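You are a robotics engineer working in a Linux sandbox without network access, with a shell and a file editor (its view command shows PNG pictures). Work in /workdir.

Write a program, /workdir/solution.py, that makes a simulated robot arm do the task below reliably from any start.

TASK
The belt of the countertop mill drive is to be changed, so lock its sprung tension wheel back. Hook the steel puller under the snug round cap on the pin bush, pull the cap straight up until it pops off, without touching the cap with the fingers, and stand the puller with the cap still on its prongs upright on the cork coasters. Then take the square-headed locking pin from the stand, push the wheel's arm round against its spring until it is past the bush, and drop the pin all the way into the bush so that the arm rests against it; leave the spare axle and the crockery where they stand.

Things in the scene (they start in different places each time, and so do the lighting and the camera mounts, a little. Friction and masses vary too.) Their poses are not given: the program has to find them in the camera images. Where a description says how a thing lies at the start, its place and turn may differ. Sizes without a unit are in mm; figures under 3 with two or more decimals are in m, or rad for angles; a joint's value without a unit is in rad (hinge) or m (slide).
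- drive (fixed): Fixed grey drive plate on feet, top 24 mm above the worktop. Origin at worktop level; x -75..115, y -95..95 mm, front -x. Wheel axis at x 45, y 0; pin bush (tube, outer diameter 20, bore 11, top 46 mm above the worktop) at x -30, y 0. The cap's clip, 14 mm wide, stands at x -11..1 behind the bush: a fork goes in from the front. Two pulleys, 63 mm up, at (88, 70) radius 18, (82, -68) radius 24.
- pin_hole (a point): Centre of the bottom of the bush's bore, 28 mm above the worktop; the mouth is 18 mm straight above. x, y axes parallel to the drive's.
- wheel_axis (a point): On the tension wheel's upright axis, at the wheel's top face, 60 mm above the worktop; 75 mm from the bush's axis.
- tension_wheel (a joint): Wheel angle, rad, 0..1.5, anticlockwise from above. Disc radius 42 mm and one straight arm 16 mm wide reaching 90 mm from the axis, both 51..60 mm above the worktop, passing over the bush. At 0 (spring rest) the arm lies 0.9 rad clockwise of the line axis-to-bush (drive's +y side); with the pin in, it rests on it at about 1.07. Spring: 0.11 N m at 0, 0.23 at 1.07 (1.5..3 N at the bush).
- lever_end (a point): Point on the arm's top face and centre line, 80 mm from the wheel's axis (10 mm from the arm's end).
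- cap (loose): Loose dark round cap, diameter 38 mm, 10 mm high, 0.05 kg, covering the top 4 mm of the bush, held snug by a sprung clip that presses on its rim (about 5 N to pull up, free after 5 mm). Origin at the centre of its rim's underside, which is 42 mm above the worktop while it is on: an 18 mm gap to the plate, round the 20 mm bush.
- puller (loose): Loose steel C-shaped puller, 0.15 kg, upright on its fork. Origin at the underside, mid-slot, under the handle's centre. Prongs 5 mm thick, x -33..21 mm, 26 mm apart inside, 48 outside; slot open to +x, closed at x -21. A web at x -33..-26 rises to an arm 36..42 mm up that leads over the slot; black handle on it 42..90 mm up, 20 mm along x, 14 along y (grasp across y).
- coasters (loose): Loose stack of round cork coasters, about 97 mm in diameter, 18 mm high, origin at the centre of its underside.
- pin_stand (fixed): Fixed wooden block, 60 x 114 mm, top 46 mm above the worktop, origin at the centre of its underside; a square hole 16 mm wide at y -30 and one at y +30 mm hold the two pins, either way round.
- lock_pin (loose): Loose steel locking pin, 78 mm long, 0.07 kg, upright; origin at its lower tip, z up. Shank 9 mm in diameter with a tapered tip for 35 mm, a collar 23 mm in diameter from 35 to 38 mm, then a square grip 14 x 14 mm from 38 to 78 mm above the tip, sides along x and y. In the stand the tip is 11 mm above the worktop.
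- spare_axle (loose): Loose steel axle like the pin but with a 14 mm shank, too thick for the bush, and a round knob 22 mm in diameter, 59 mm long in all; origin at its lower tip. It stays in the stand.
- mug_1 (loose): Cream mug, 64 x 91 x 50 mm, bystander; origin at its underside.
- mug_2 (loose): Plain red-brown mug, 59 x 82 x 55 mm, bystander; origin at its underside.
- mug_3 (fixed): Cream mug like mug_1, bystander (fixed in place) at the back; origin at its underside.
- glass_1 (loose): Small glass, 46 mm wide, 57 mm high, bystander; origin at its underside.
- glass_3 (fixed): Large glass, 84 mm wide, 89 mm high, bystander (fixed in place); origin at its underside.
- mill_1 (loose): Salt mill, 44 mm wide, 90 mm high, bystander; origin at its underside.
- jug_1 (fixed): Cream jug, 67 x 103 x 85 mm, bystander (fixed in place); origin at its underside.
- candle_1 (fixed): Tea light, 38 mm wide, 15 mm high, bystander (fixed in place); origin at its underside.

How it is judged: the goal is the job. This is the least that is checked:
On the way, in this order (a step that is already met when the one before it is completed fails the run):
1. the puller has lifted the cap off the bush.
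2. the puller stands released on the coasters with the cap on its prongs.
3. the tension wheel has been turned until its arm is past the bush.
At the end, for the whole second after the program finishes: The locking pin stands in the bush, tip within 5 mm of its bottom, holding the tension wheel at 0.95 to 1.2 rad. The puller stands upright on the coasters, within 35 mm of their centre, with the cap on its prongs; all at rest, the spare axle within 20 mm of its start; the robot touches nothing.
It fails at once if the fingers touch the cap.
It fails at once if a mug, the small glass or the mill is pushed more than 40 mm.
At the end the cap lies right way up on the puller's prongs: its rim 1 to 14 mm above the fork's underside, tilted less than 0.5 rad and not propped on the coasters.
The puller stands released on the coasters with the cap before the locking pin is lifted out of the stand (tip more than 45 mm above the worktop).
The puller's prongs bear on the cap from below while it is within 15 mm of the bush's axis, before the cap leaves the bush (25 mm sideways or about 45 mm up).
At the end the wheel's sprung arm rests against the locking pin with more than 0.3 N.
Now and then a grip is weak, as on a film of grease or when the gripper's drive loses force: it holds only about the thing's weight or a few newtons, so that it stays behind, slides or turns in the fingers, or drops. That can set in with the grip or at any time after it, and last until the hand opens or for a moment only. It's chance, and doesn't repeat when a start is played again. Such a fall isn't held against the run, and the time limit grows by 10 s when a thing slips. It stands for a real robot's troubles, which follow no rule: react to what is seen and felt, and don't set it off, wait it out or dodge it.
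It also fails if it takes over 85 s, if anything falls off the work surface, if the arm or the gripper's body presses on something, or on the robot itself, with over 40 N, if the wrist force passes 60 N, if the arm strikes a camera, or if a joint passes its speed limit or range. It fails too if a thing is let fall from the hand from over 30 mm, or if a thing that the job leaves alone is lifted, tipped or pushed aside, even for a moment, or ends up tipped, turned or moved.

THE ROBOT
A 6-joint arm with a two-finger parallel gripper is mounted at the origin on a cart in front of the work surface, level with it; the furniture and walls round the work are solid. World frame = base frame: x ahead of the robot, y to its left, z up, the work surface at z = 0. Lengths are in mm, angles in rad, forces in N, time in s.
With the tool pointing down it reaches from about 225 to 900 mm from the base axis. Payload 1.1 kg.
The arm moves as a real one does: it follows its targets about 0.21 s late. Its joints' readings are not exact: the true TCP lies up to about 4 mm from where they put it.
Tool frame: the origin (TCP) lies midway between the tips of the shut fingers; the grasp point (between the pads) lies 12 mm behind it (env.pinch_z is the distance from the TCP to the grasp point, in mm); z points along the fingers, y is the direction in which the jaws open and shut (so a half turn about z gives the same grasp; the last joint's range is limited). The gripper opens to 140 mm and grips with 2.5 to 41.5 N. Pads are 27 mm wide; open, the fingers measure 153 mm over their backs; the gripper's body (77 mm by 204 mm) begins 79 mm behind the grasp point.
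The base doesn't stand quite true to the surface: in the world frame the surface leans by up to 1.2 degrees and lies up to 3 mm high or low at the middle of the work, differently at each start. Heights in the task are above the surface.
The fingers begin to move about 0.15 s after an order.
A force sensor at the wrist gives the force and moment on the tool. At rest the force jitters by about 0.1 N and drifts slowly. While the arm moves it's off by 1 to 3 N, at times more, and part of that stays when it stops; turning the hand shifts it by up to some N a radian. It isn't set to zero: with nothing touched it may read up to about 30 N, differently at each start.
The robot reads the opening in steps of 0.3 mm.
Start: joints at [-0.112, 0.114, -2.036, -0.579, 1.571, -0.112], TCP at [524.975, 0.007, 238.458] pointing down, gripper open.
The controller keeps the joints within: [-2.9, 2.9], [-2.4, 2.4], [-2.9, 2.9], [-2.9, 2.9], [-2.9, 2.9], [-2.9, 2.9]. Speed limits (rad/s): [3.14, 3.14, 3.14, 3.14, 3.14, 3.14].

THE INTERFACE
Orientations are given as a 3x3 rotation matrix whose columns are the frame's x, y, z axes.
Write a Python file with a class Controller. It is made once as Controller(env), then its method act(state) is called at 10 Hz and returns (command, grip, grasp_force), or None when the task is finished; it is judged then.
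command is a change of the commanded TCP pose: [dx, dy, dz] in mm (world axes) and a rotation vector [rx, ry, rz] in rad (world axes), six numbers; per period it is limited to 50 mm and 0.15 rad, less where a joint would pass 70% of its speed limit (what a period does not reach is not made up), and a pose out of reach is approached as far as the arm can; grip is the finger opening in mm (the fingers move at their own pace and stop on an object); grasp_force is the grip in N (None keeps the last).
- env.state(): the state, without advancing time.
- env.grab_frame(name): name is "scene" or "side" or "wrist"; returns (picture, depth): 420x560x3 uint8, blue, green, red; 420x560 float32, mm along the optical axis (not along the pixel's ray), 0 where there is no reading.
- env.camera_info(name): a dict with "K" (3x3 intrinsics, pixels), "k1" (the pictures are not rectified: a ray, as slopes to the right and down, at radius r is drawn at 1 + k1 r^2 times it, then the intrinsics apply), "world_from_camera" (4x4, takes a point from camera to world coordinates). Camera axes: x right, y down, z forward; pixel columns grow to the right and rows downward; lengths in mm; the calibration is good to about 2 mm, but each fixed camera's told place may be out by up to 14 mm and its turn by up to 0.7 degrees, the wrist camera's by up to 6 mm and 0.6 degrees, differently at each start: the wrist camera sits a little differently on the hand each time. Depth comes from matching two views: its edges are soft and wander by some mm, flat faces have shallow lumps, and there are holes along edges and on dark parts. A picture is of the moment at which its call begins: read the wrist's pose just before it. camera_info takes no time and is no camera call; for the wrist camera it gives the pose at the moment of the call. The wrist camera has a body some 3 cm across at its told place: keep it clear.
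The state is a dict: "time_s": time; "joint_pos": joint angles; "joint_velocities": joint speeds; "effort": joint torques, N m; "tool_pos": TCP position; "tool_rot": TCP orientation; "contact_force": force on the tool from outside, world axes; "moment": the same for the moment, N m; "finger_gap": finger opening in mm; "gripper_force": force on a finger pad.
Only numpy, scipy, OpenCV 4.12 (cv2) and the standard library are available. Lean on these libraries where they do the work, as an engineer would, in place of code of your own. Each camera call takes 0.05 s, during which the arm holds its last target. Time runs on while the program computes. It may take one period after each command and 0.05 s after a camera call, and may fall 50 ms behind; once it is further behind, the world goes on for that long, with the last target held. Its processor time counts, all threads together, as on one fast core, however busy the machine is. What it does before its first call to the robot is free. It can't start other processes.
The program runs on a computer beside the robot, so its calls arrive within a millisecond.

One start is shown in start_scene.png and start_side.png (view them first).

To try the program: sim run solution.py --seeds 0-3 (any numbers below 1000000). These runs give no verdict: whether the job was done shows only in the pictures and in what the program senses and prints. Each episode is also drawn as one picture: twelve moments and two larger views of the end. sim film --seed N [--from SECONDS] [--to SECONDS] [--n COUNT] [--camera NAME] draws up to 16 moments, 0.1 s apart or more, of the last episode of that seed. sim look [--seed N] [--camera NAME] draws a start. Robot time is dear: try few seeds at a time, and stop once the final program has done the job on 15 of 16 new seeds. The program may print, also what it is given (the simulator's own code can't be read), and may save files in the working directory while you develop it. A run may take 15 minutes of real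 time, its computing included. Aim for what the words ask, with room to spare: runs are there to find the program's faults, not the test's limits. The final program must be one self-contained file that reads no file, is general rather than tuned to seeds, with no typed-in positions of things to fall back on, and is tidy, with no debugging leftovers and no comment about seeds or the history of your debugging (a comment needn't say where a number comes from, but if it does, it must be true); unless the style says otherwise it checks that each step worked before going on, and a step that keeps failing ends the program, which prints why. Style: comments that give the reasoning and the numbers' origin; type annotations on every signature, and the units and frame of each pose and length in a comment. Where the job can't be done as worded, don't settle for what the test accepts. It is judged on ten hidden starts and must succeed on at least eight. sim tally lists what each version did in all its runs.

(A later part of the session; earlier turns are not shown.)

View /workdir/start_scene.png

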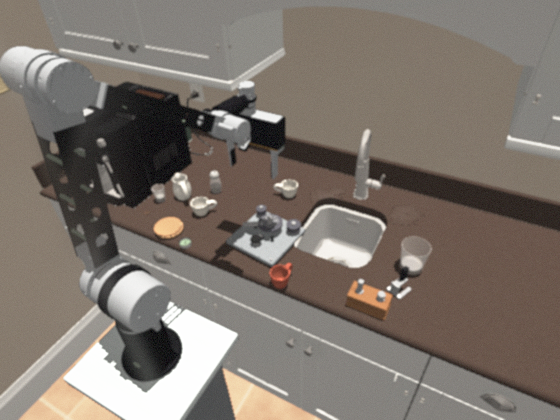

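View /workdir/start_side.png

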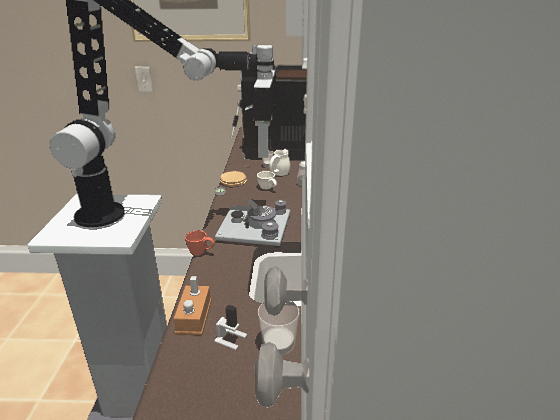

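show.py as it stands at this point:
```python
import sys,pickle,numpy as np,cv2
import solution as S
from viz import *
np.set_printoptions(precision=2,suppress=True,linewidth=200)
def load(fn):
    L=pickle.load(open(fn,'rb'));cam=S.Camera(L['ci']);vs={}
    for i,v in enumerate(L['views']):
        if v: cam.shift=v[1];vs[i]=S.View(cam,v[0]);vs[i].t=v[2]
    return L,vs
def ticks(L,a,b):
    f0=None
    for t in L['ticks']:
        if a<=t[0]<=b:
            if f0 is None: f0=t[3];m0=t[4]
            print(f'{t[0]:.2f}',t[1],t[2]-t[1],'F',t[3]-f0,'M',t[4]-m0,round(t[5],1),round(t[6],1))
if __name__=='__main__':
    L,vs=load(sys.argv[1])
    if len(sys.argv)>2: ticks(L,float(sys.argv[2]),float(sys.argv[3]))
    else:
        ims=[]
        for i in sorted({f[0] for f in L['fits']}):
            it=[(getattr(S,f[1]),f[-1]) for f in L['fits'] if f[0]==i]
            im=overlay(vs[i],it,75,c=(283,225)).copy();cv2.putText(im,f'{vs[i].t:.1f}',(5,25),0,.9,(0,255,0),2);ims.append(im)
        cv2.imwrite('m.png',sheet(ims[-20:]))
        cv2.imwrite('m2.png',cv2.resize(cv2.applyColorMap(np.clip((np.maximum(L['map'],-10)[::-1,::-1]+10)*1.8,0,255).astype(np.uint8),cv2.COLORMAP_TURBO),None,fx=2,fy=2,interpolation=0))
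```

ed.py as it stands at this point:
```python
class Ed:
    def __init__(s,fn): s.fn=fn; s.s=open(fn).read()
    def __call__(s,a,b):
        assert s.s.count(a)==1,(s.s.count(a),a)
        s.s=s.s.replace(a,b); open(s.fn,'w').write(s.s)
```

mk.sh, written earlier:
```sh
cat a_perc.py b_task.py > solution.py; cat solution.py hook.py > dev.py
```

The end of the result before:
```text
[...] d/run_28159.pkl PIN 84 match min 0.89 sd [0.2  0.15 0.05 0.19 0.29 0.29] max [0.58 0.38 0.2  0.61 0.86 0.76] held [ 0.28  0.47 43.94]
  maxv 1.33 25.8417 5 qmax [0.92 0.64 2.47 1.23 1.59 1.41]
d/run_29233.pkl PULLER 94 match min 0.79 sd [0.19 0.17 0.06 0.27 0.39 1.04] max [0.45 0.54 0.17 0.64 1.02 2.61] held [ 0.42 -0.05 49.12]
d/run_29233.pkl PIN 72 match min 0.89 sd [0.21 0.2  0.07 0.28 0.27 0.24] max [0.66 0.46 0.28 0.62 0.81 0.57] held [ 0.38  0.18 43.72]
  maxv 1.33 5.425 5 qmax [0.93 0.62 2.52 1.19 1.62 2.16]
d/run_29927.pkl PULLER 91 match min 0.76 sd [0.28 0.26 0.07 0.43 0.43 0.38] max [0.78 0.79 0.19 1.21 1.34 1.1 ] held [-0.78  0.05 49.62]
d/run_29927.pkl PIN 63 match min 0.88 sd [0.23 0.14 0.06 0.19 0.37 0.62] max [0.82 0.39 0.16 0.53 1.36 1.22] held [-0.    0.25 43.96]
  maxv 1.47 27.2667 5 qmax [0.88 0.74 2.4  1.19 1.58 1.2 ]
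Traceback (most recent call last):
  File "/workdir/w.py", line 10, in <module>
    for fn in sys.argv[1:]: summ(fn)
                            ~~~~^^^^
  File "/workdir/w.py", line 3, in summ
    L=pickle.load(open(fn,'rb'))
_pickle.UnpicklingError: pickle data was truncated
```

```bash
cd /workdir; cat > t.py <<'E'
from show import *
import glob
for fn in sorted(glob.glob('d/run*')):
    try: L=pickle.load(open(fn,'rb'))
    except Exception: continue
    T=L['ticks'];t=np.array([x[0] for x in T]);F=np.array([x[3] for x in T]);z=np.array([x[1][2] for x in T])
    from scipy.ndimage import median_filter
    D=F-median_filter(F,(41,1),mode='nearest');n=np.linalg.norm(D,axis=1)
    print(fn,[(round(t[i],1),D[i].round().tolist()) for i in range(1,len(t)-1) if n[i]>5 and n[i]>=n[max(i-4,0):i+5].max()])
E
python3 t.py; sim film --seed 8 --from 9.6 --to 15.5 --n 12 --camera wrist
```

```text
d/run_27016.pkl [(np.float64(16.0), [2.0, -1.0, -6.0]), (np.float64(42.5), [-7.0, 1.0, 15.0])]
d/run_28159.pkl [(np.float64(16.1), [3.0, -0.0, -6.0]), (np.float64(22.7), [-1.0, -1.0, 7.0]), (np.float64(42.7), [-5.0, 1.0, 15.0])]
d/run_29233.pkl [(np.float64(18.3), [2.0, 0.0, -5.0]), (np.float64(43.9), [-6.0, 2.0, 16.0])]
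d/run_29927.pkl [(np.float64(16.5), [3.0, -0.0, -6.0]), (np.float64(23.6), [-0.0, 1.0, 5.0]), (np.float64(40.0), [-8.0, 1.0, 15.0])]
d/run_31385.pkl [(np.float64(17.5), [3.0, -0.0, -5.0]), (np.float64(25.1), [-0.0, 1.0, 6.0]), (np.float64(42.4), [-7.0, 2.0, 17.0])]
d/run_31668.pkl [(np.float64(15.4), [3.0, 0.0, -6.0]), (np.float64(41.4), [-9.0, 0.0, 18.0])]
d/run_32797.pkl [(np.float64(16.4), [3.0, 0.0, -6.0]), (np.float64(24.6), [-1.0, 1.0, 6.0]), (np.float64(43.0), [-4.0, 0.0, 11.0])]
picture: /workdir/pics/part_0_8.png
```

View /workdir/pics/part_0_8.png

```bash
cd /workdir; python3 - <<'E'
from ed import Ed
h=Ed('hook.py')
h("_LOG['views'].append((dict(shot),","_LOG['views'].append((dict(shot,depth=np.round(shot['depth']*32).clip(0,65535).astype(np.uint16)),")
h("""used={f[0] for f in _LOG['fits']}|{f[0] for f in _LOG['watch'][::12]}|{0,1,2,3}|""","""used=set(sorted({f[0] for f in _LOG['fits']})[-32:])|{1,2,3}|""")
h("""    if c is None:
""","""    if c is not None and _FAULT:
        name,cond,kind,n=_FAULT[0]
        ld=self.hand.load
        if _FS[0]==0 and ld and ld.name==name and self.robot.watch and eval(cond,globals(),dict(s=self,p=ld.pose[:3,3],d=(inv(self.drive)@ld.pose)[:3,3])):
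            _FS[0]=n; print(f"{st['time_s']:5.1f} FAULT {kind} at",ld.pose[:3,3].round())
        if _FS[0]:
            if kind=='weak':
                if c[1]>15: _FS[0]=1
                else: c=(c[0],c[1],2.5)
            else: c=(c[0],kind,c[2])
            _FS[0]-=1
            if not _FS[0]: _FAULT.pop(0)
    if c is None:
""")
h("_W=[0]","_W=[0];_FS=[0];_FAULT=[]")
s=Ed('show.py')
s("cam.shift=v[1];","cam.shift=v[1];v[0]['depth']=v[0]['depth'].astype('f4')/(32 if v[0]['depth'].dtype==np.uint16 else 1);")
s("sorted({f[0] for f in L['fits']})","sorted({f[0] for f in L['fits']}&set(vs))")
s("it=[(getattr(S,f[1]),f[-1]) for f in L['fits'] if f[0]==i]","b={}\n            for f in L['fits']:\n                if f[0]==i and f[4][0]>=b.get(f[1],(0,))[0]: b[f[1]]=(f[4][0],f[-1])\n            it=[(getattr(S,k),x[1]) for k,x in b.items()];print(round(vs[i].t,1),{k:round(x[0],2) for k,x in b.items()})")
s("ims[-20:]","ims[-16:]")
E
cat > fault.sh <<'E'
# fault.sh seeds 'python list'
sh mk.sh; cp dev.py devf.py; echo "_FAULT+=$2" >> devf.py; sim run devf.py --seeds $1
E
rm d/run*; sh fault.sh 2,4 "[('pin','np.linalg.norm(p[:2]-s.pin_seat[:2,3])>110',22,3)]"
```

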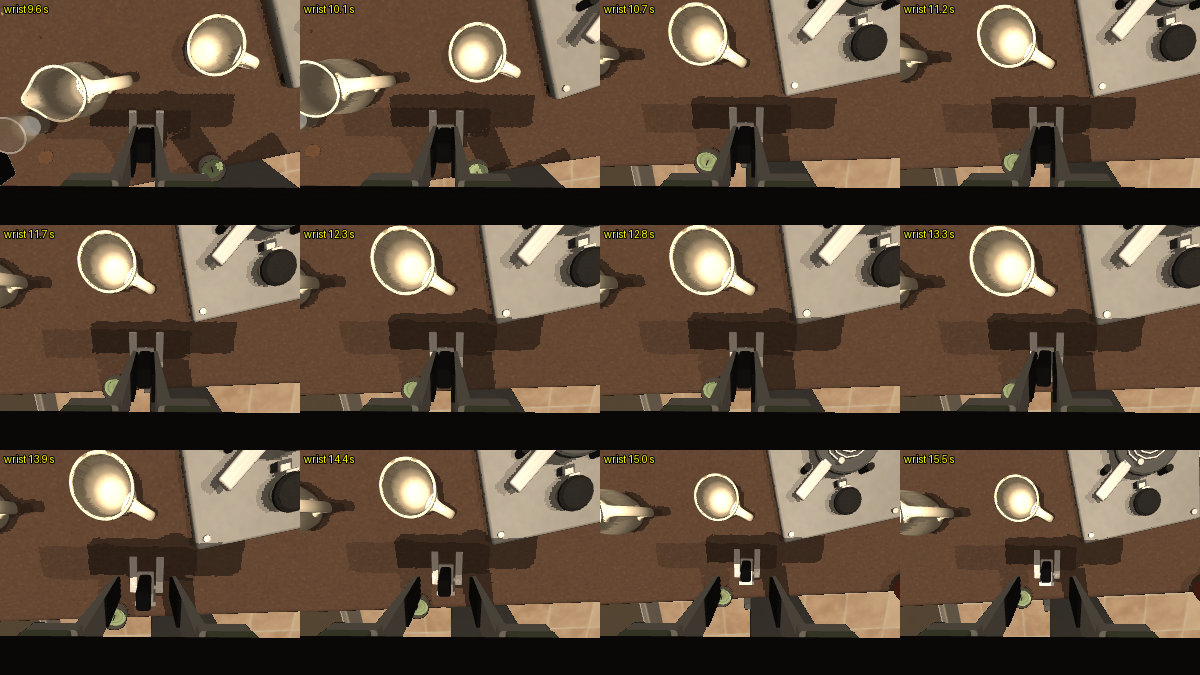

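```text
seed 2: stopped at 60.56 s: the arm or the gripper's body pressed on something with over 40 N (arm forearm on upper_left_c5) (60.56 s, 1.77 s of it while the program computed)
  peaks (forces smoothed over 0.04 s; joint_speed as a share of its limit): {'wrist_N': 7.61, 'joint_speed': 0.52}
  printed:
      4.0 s  drive at [476. -28.], yaw -0.28 (misfit 0.35)
      4.0 s  puller at [ 408. -344.], yaw -2.48 (misfit 0.23)
      4.0 s  coaster stack at [ 426. -471.], yaw -2.48 (misfit 0.16)
      4.0 s  pin stand at [449. 183.], yaw 0.00 (misfit 0.24)
     19.0 s  the cap is off
     27.4 s  the puller stands with the cap 5 mm from the coasters' centre
     34.8 FAULT 22 at [509.  58.  62.]
     35.1 s  setback: the grip on the pin has weakened
     42.9 s  laying the pin where the hand can lean over it
     45.5 s  setback: the pin has moved in the fingers
     46.3 s  laying the pin where the hand can lean over it
     58.6 s  setback: the pin has moved in the fingers
seed 4: stopped at 40.61 s: the force at the wrist passed 60 N (40.61 s, 1.05 s of it while the program computed)
  peaks (forces smoothed over 0.04 s; joint_speed as a share of its limit): {'wrist_N': 62.65, 'joint_speed': 0.43}
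  printed:
      4.0 s  drive at [509. -12.], yaw -0.28 (misfit 0.36)
      4.0 s  puller at [ 385. -398.], yaw 0.00 (misfit 0.32)
      4.0 s  coaster stack at [372. 306.], yaw 2.60 (misfit 0.19)
      4.0 s  pin stand at [ 427. -503.], yaw 3.10 (misfit 0.25)
     17.4 s  the cap is off
     24.6 s  the puller stands with the cap 5 mm from the coasters' centre
     32.1 FAULT 22 at [ 434. -356.   19.]
     32.4 s  setback: the grip on the pin has weakened
seed 2 drawn, picture: /workdir/pics/film_20_2.png
seed 4 drawn, picture: /workdir/pics/film_20_4.png
2 run
```

```bash
cd /workdir; sim film --seed 2 --from 36 --to 60.5 --n 16 --camera wrist; sim film --seed 4 --from 32 --to 40.6 --n 12 --camera wrist; cp pics/part_*_2.png m.png; cp pics/part_*_4.png m2.png
```

View /workdir/m.png

View /workdir/m2.png

View /workdir/pics/film_20_2.png

View /workdir/pics/film_20_4.png

```text
picture: /workdir/pics/part_1_2.png
picture: /workdir/pics/part_2_4.png
```

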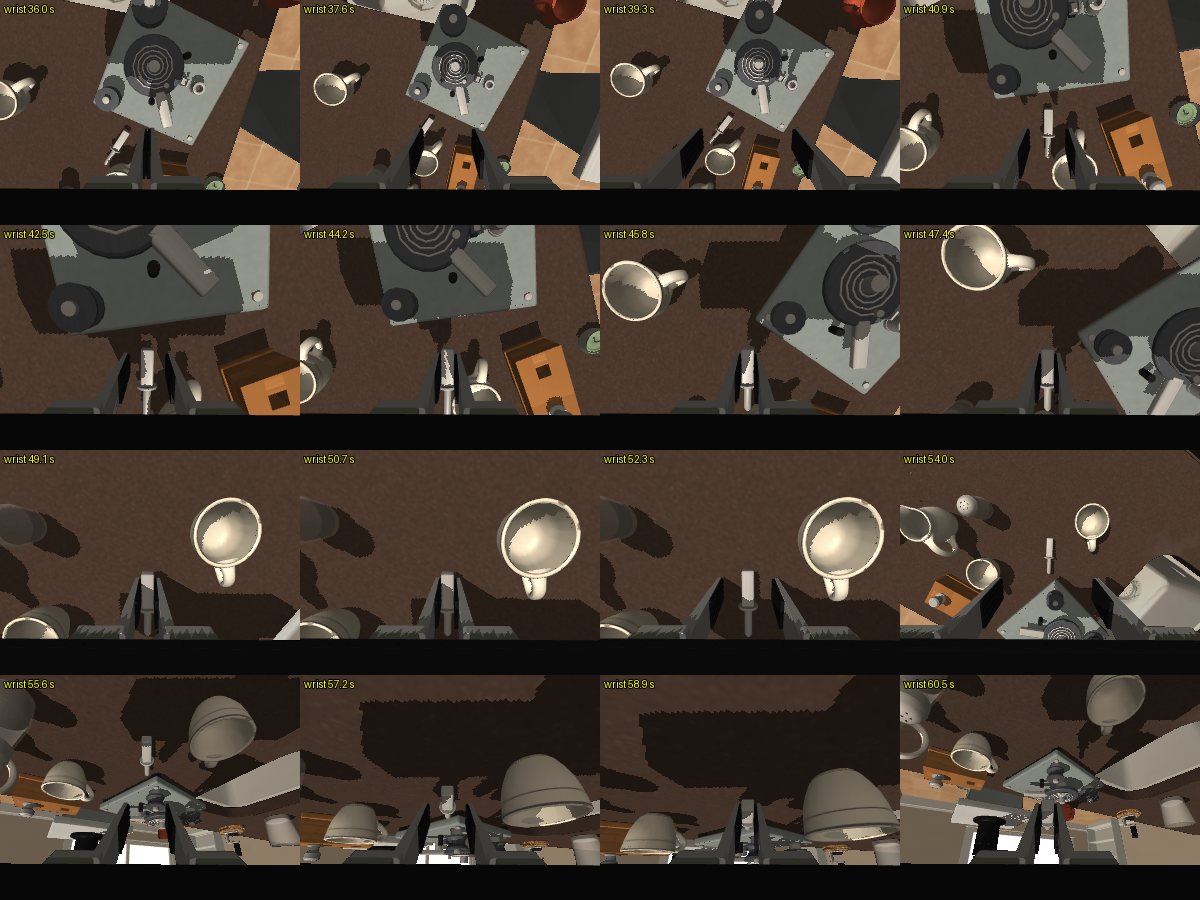

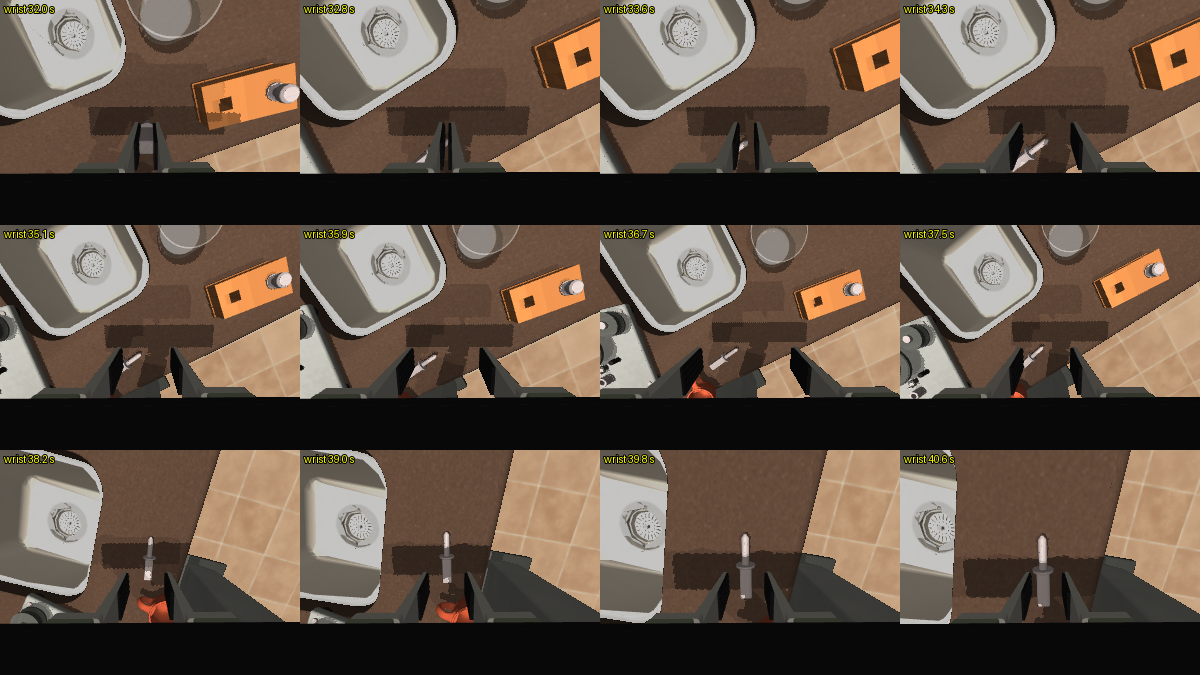

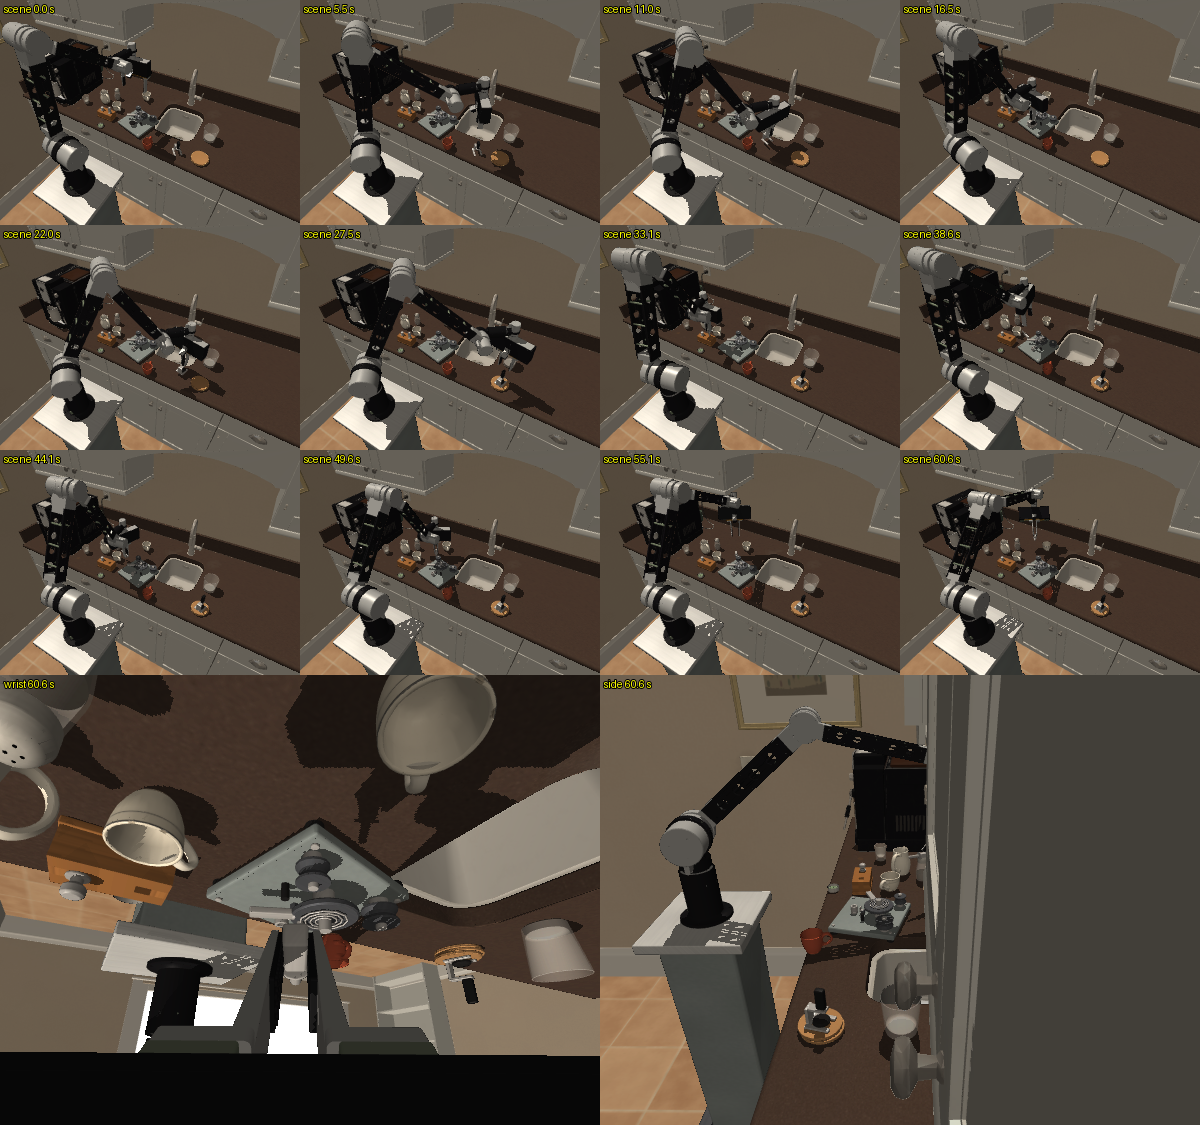

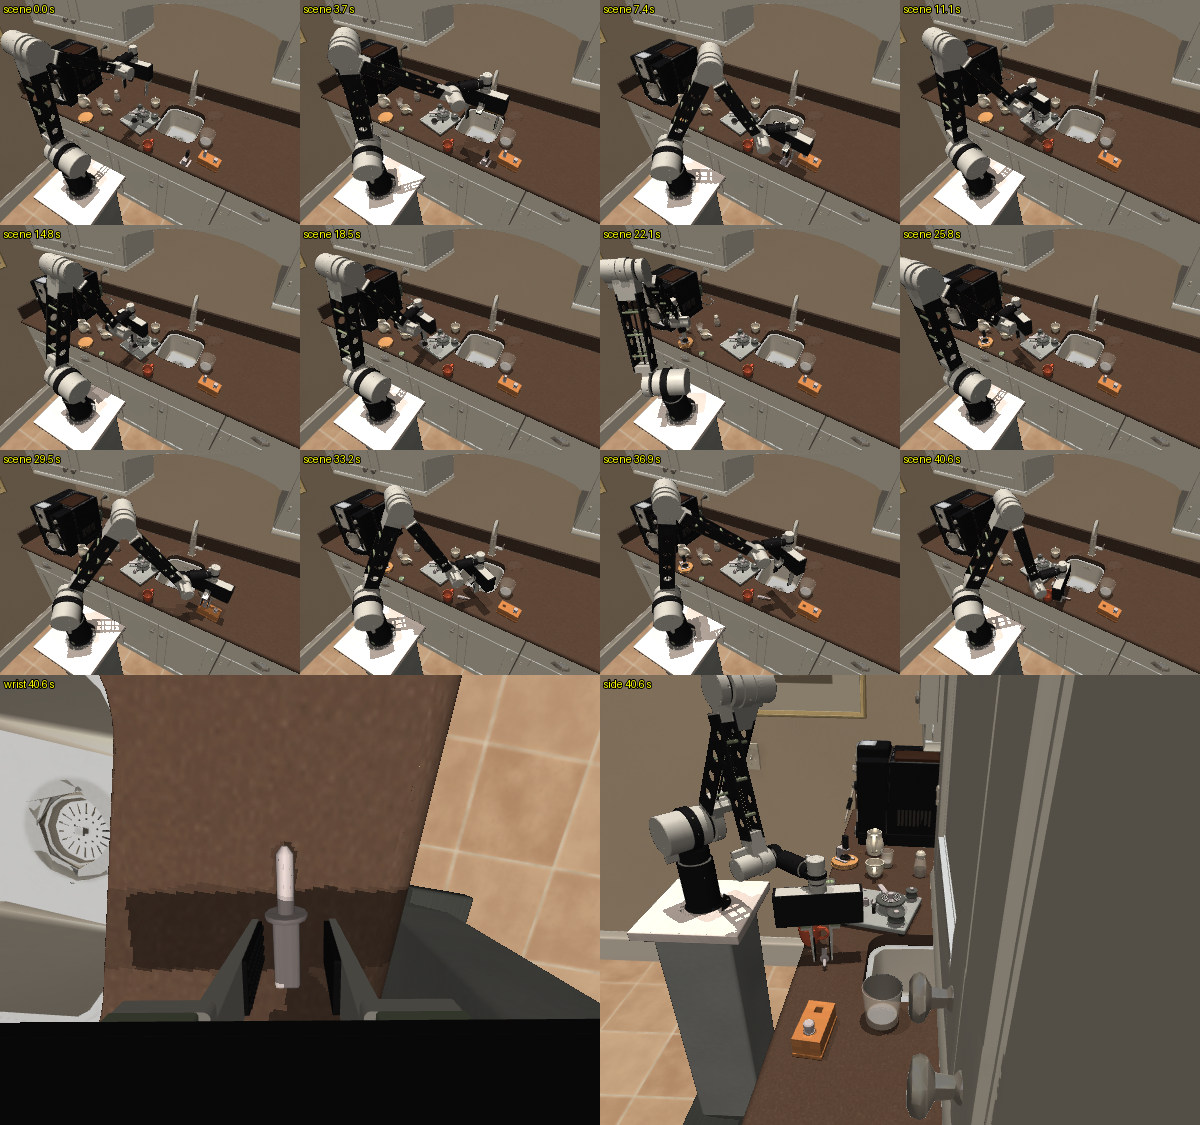

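```bash
cd /workdir; sim film --seed 4 --from 40.0 --to 40.6 --n 4 --camera side;  sim film --seed 4 --from 40.0 --to 40.6 --n 4 --camera scene; python3 -c "
import cv2,numpy as np,glob
a=[cv2.imread(f) for f in sorted(glob.glob('pics/part_*_4.png'))[-2:]];print([x.shape for x in a])
f=cv2.imread('pics/film_20_4.png')[850:1000,720:960]
o=[cv2.resize(x,(1600,int(1600*x.shape[0]/x.shape[1])),interpolation=2) for x in a]+[cv2.resize(f,(1600,1000),interpolation=2)]
cv2.imwrite('m.png',np.vstack(o))"
```

View /workdir/m.png

```text
picture: /workdir/pics/part_3_4.png
picture: /workdir/pics/part_4_4.png
[(900, 1200, 3), (900, 1200, 3)]
```

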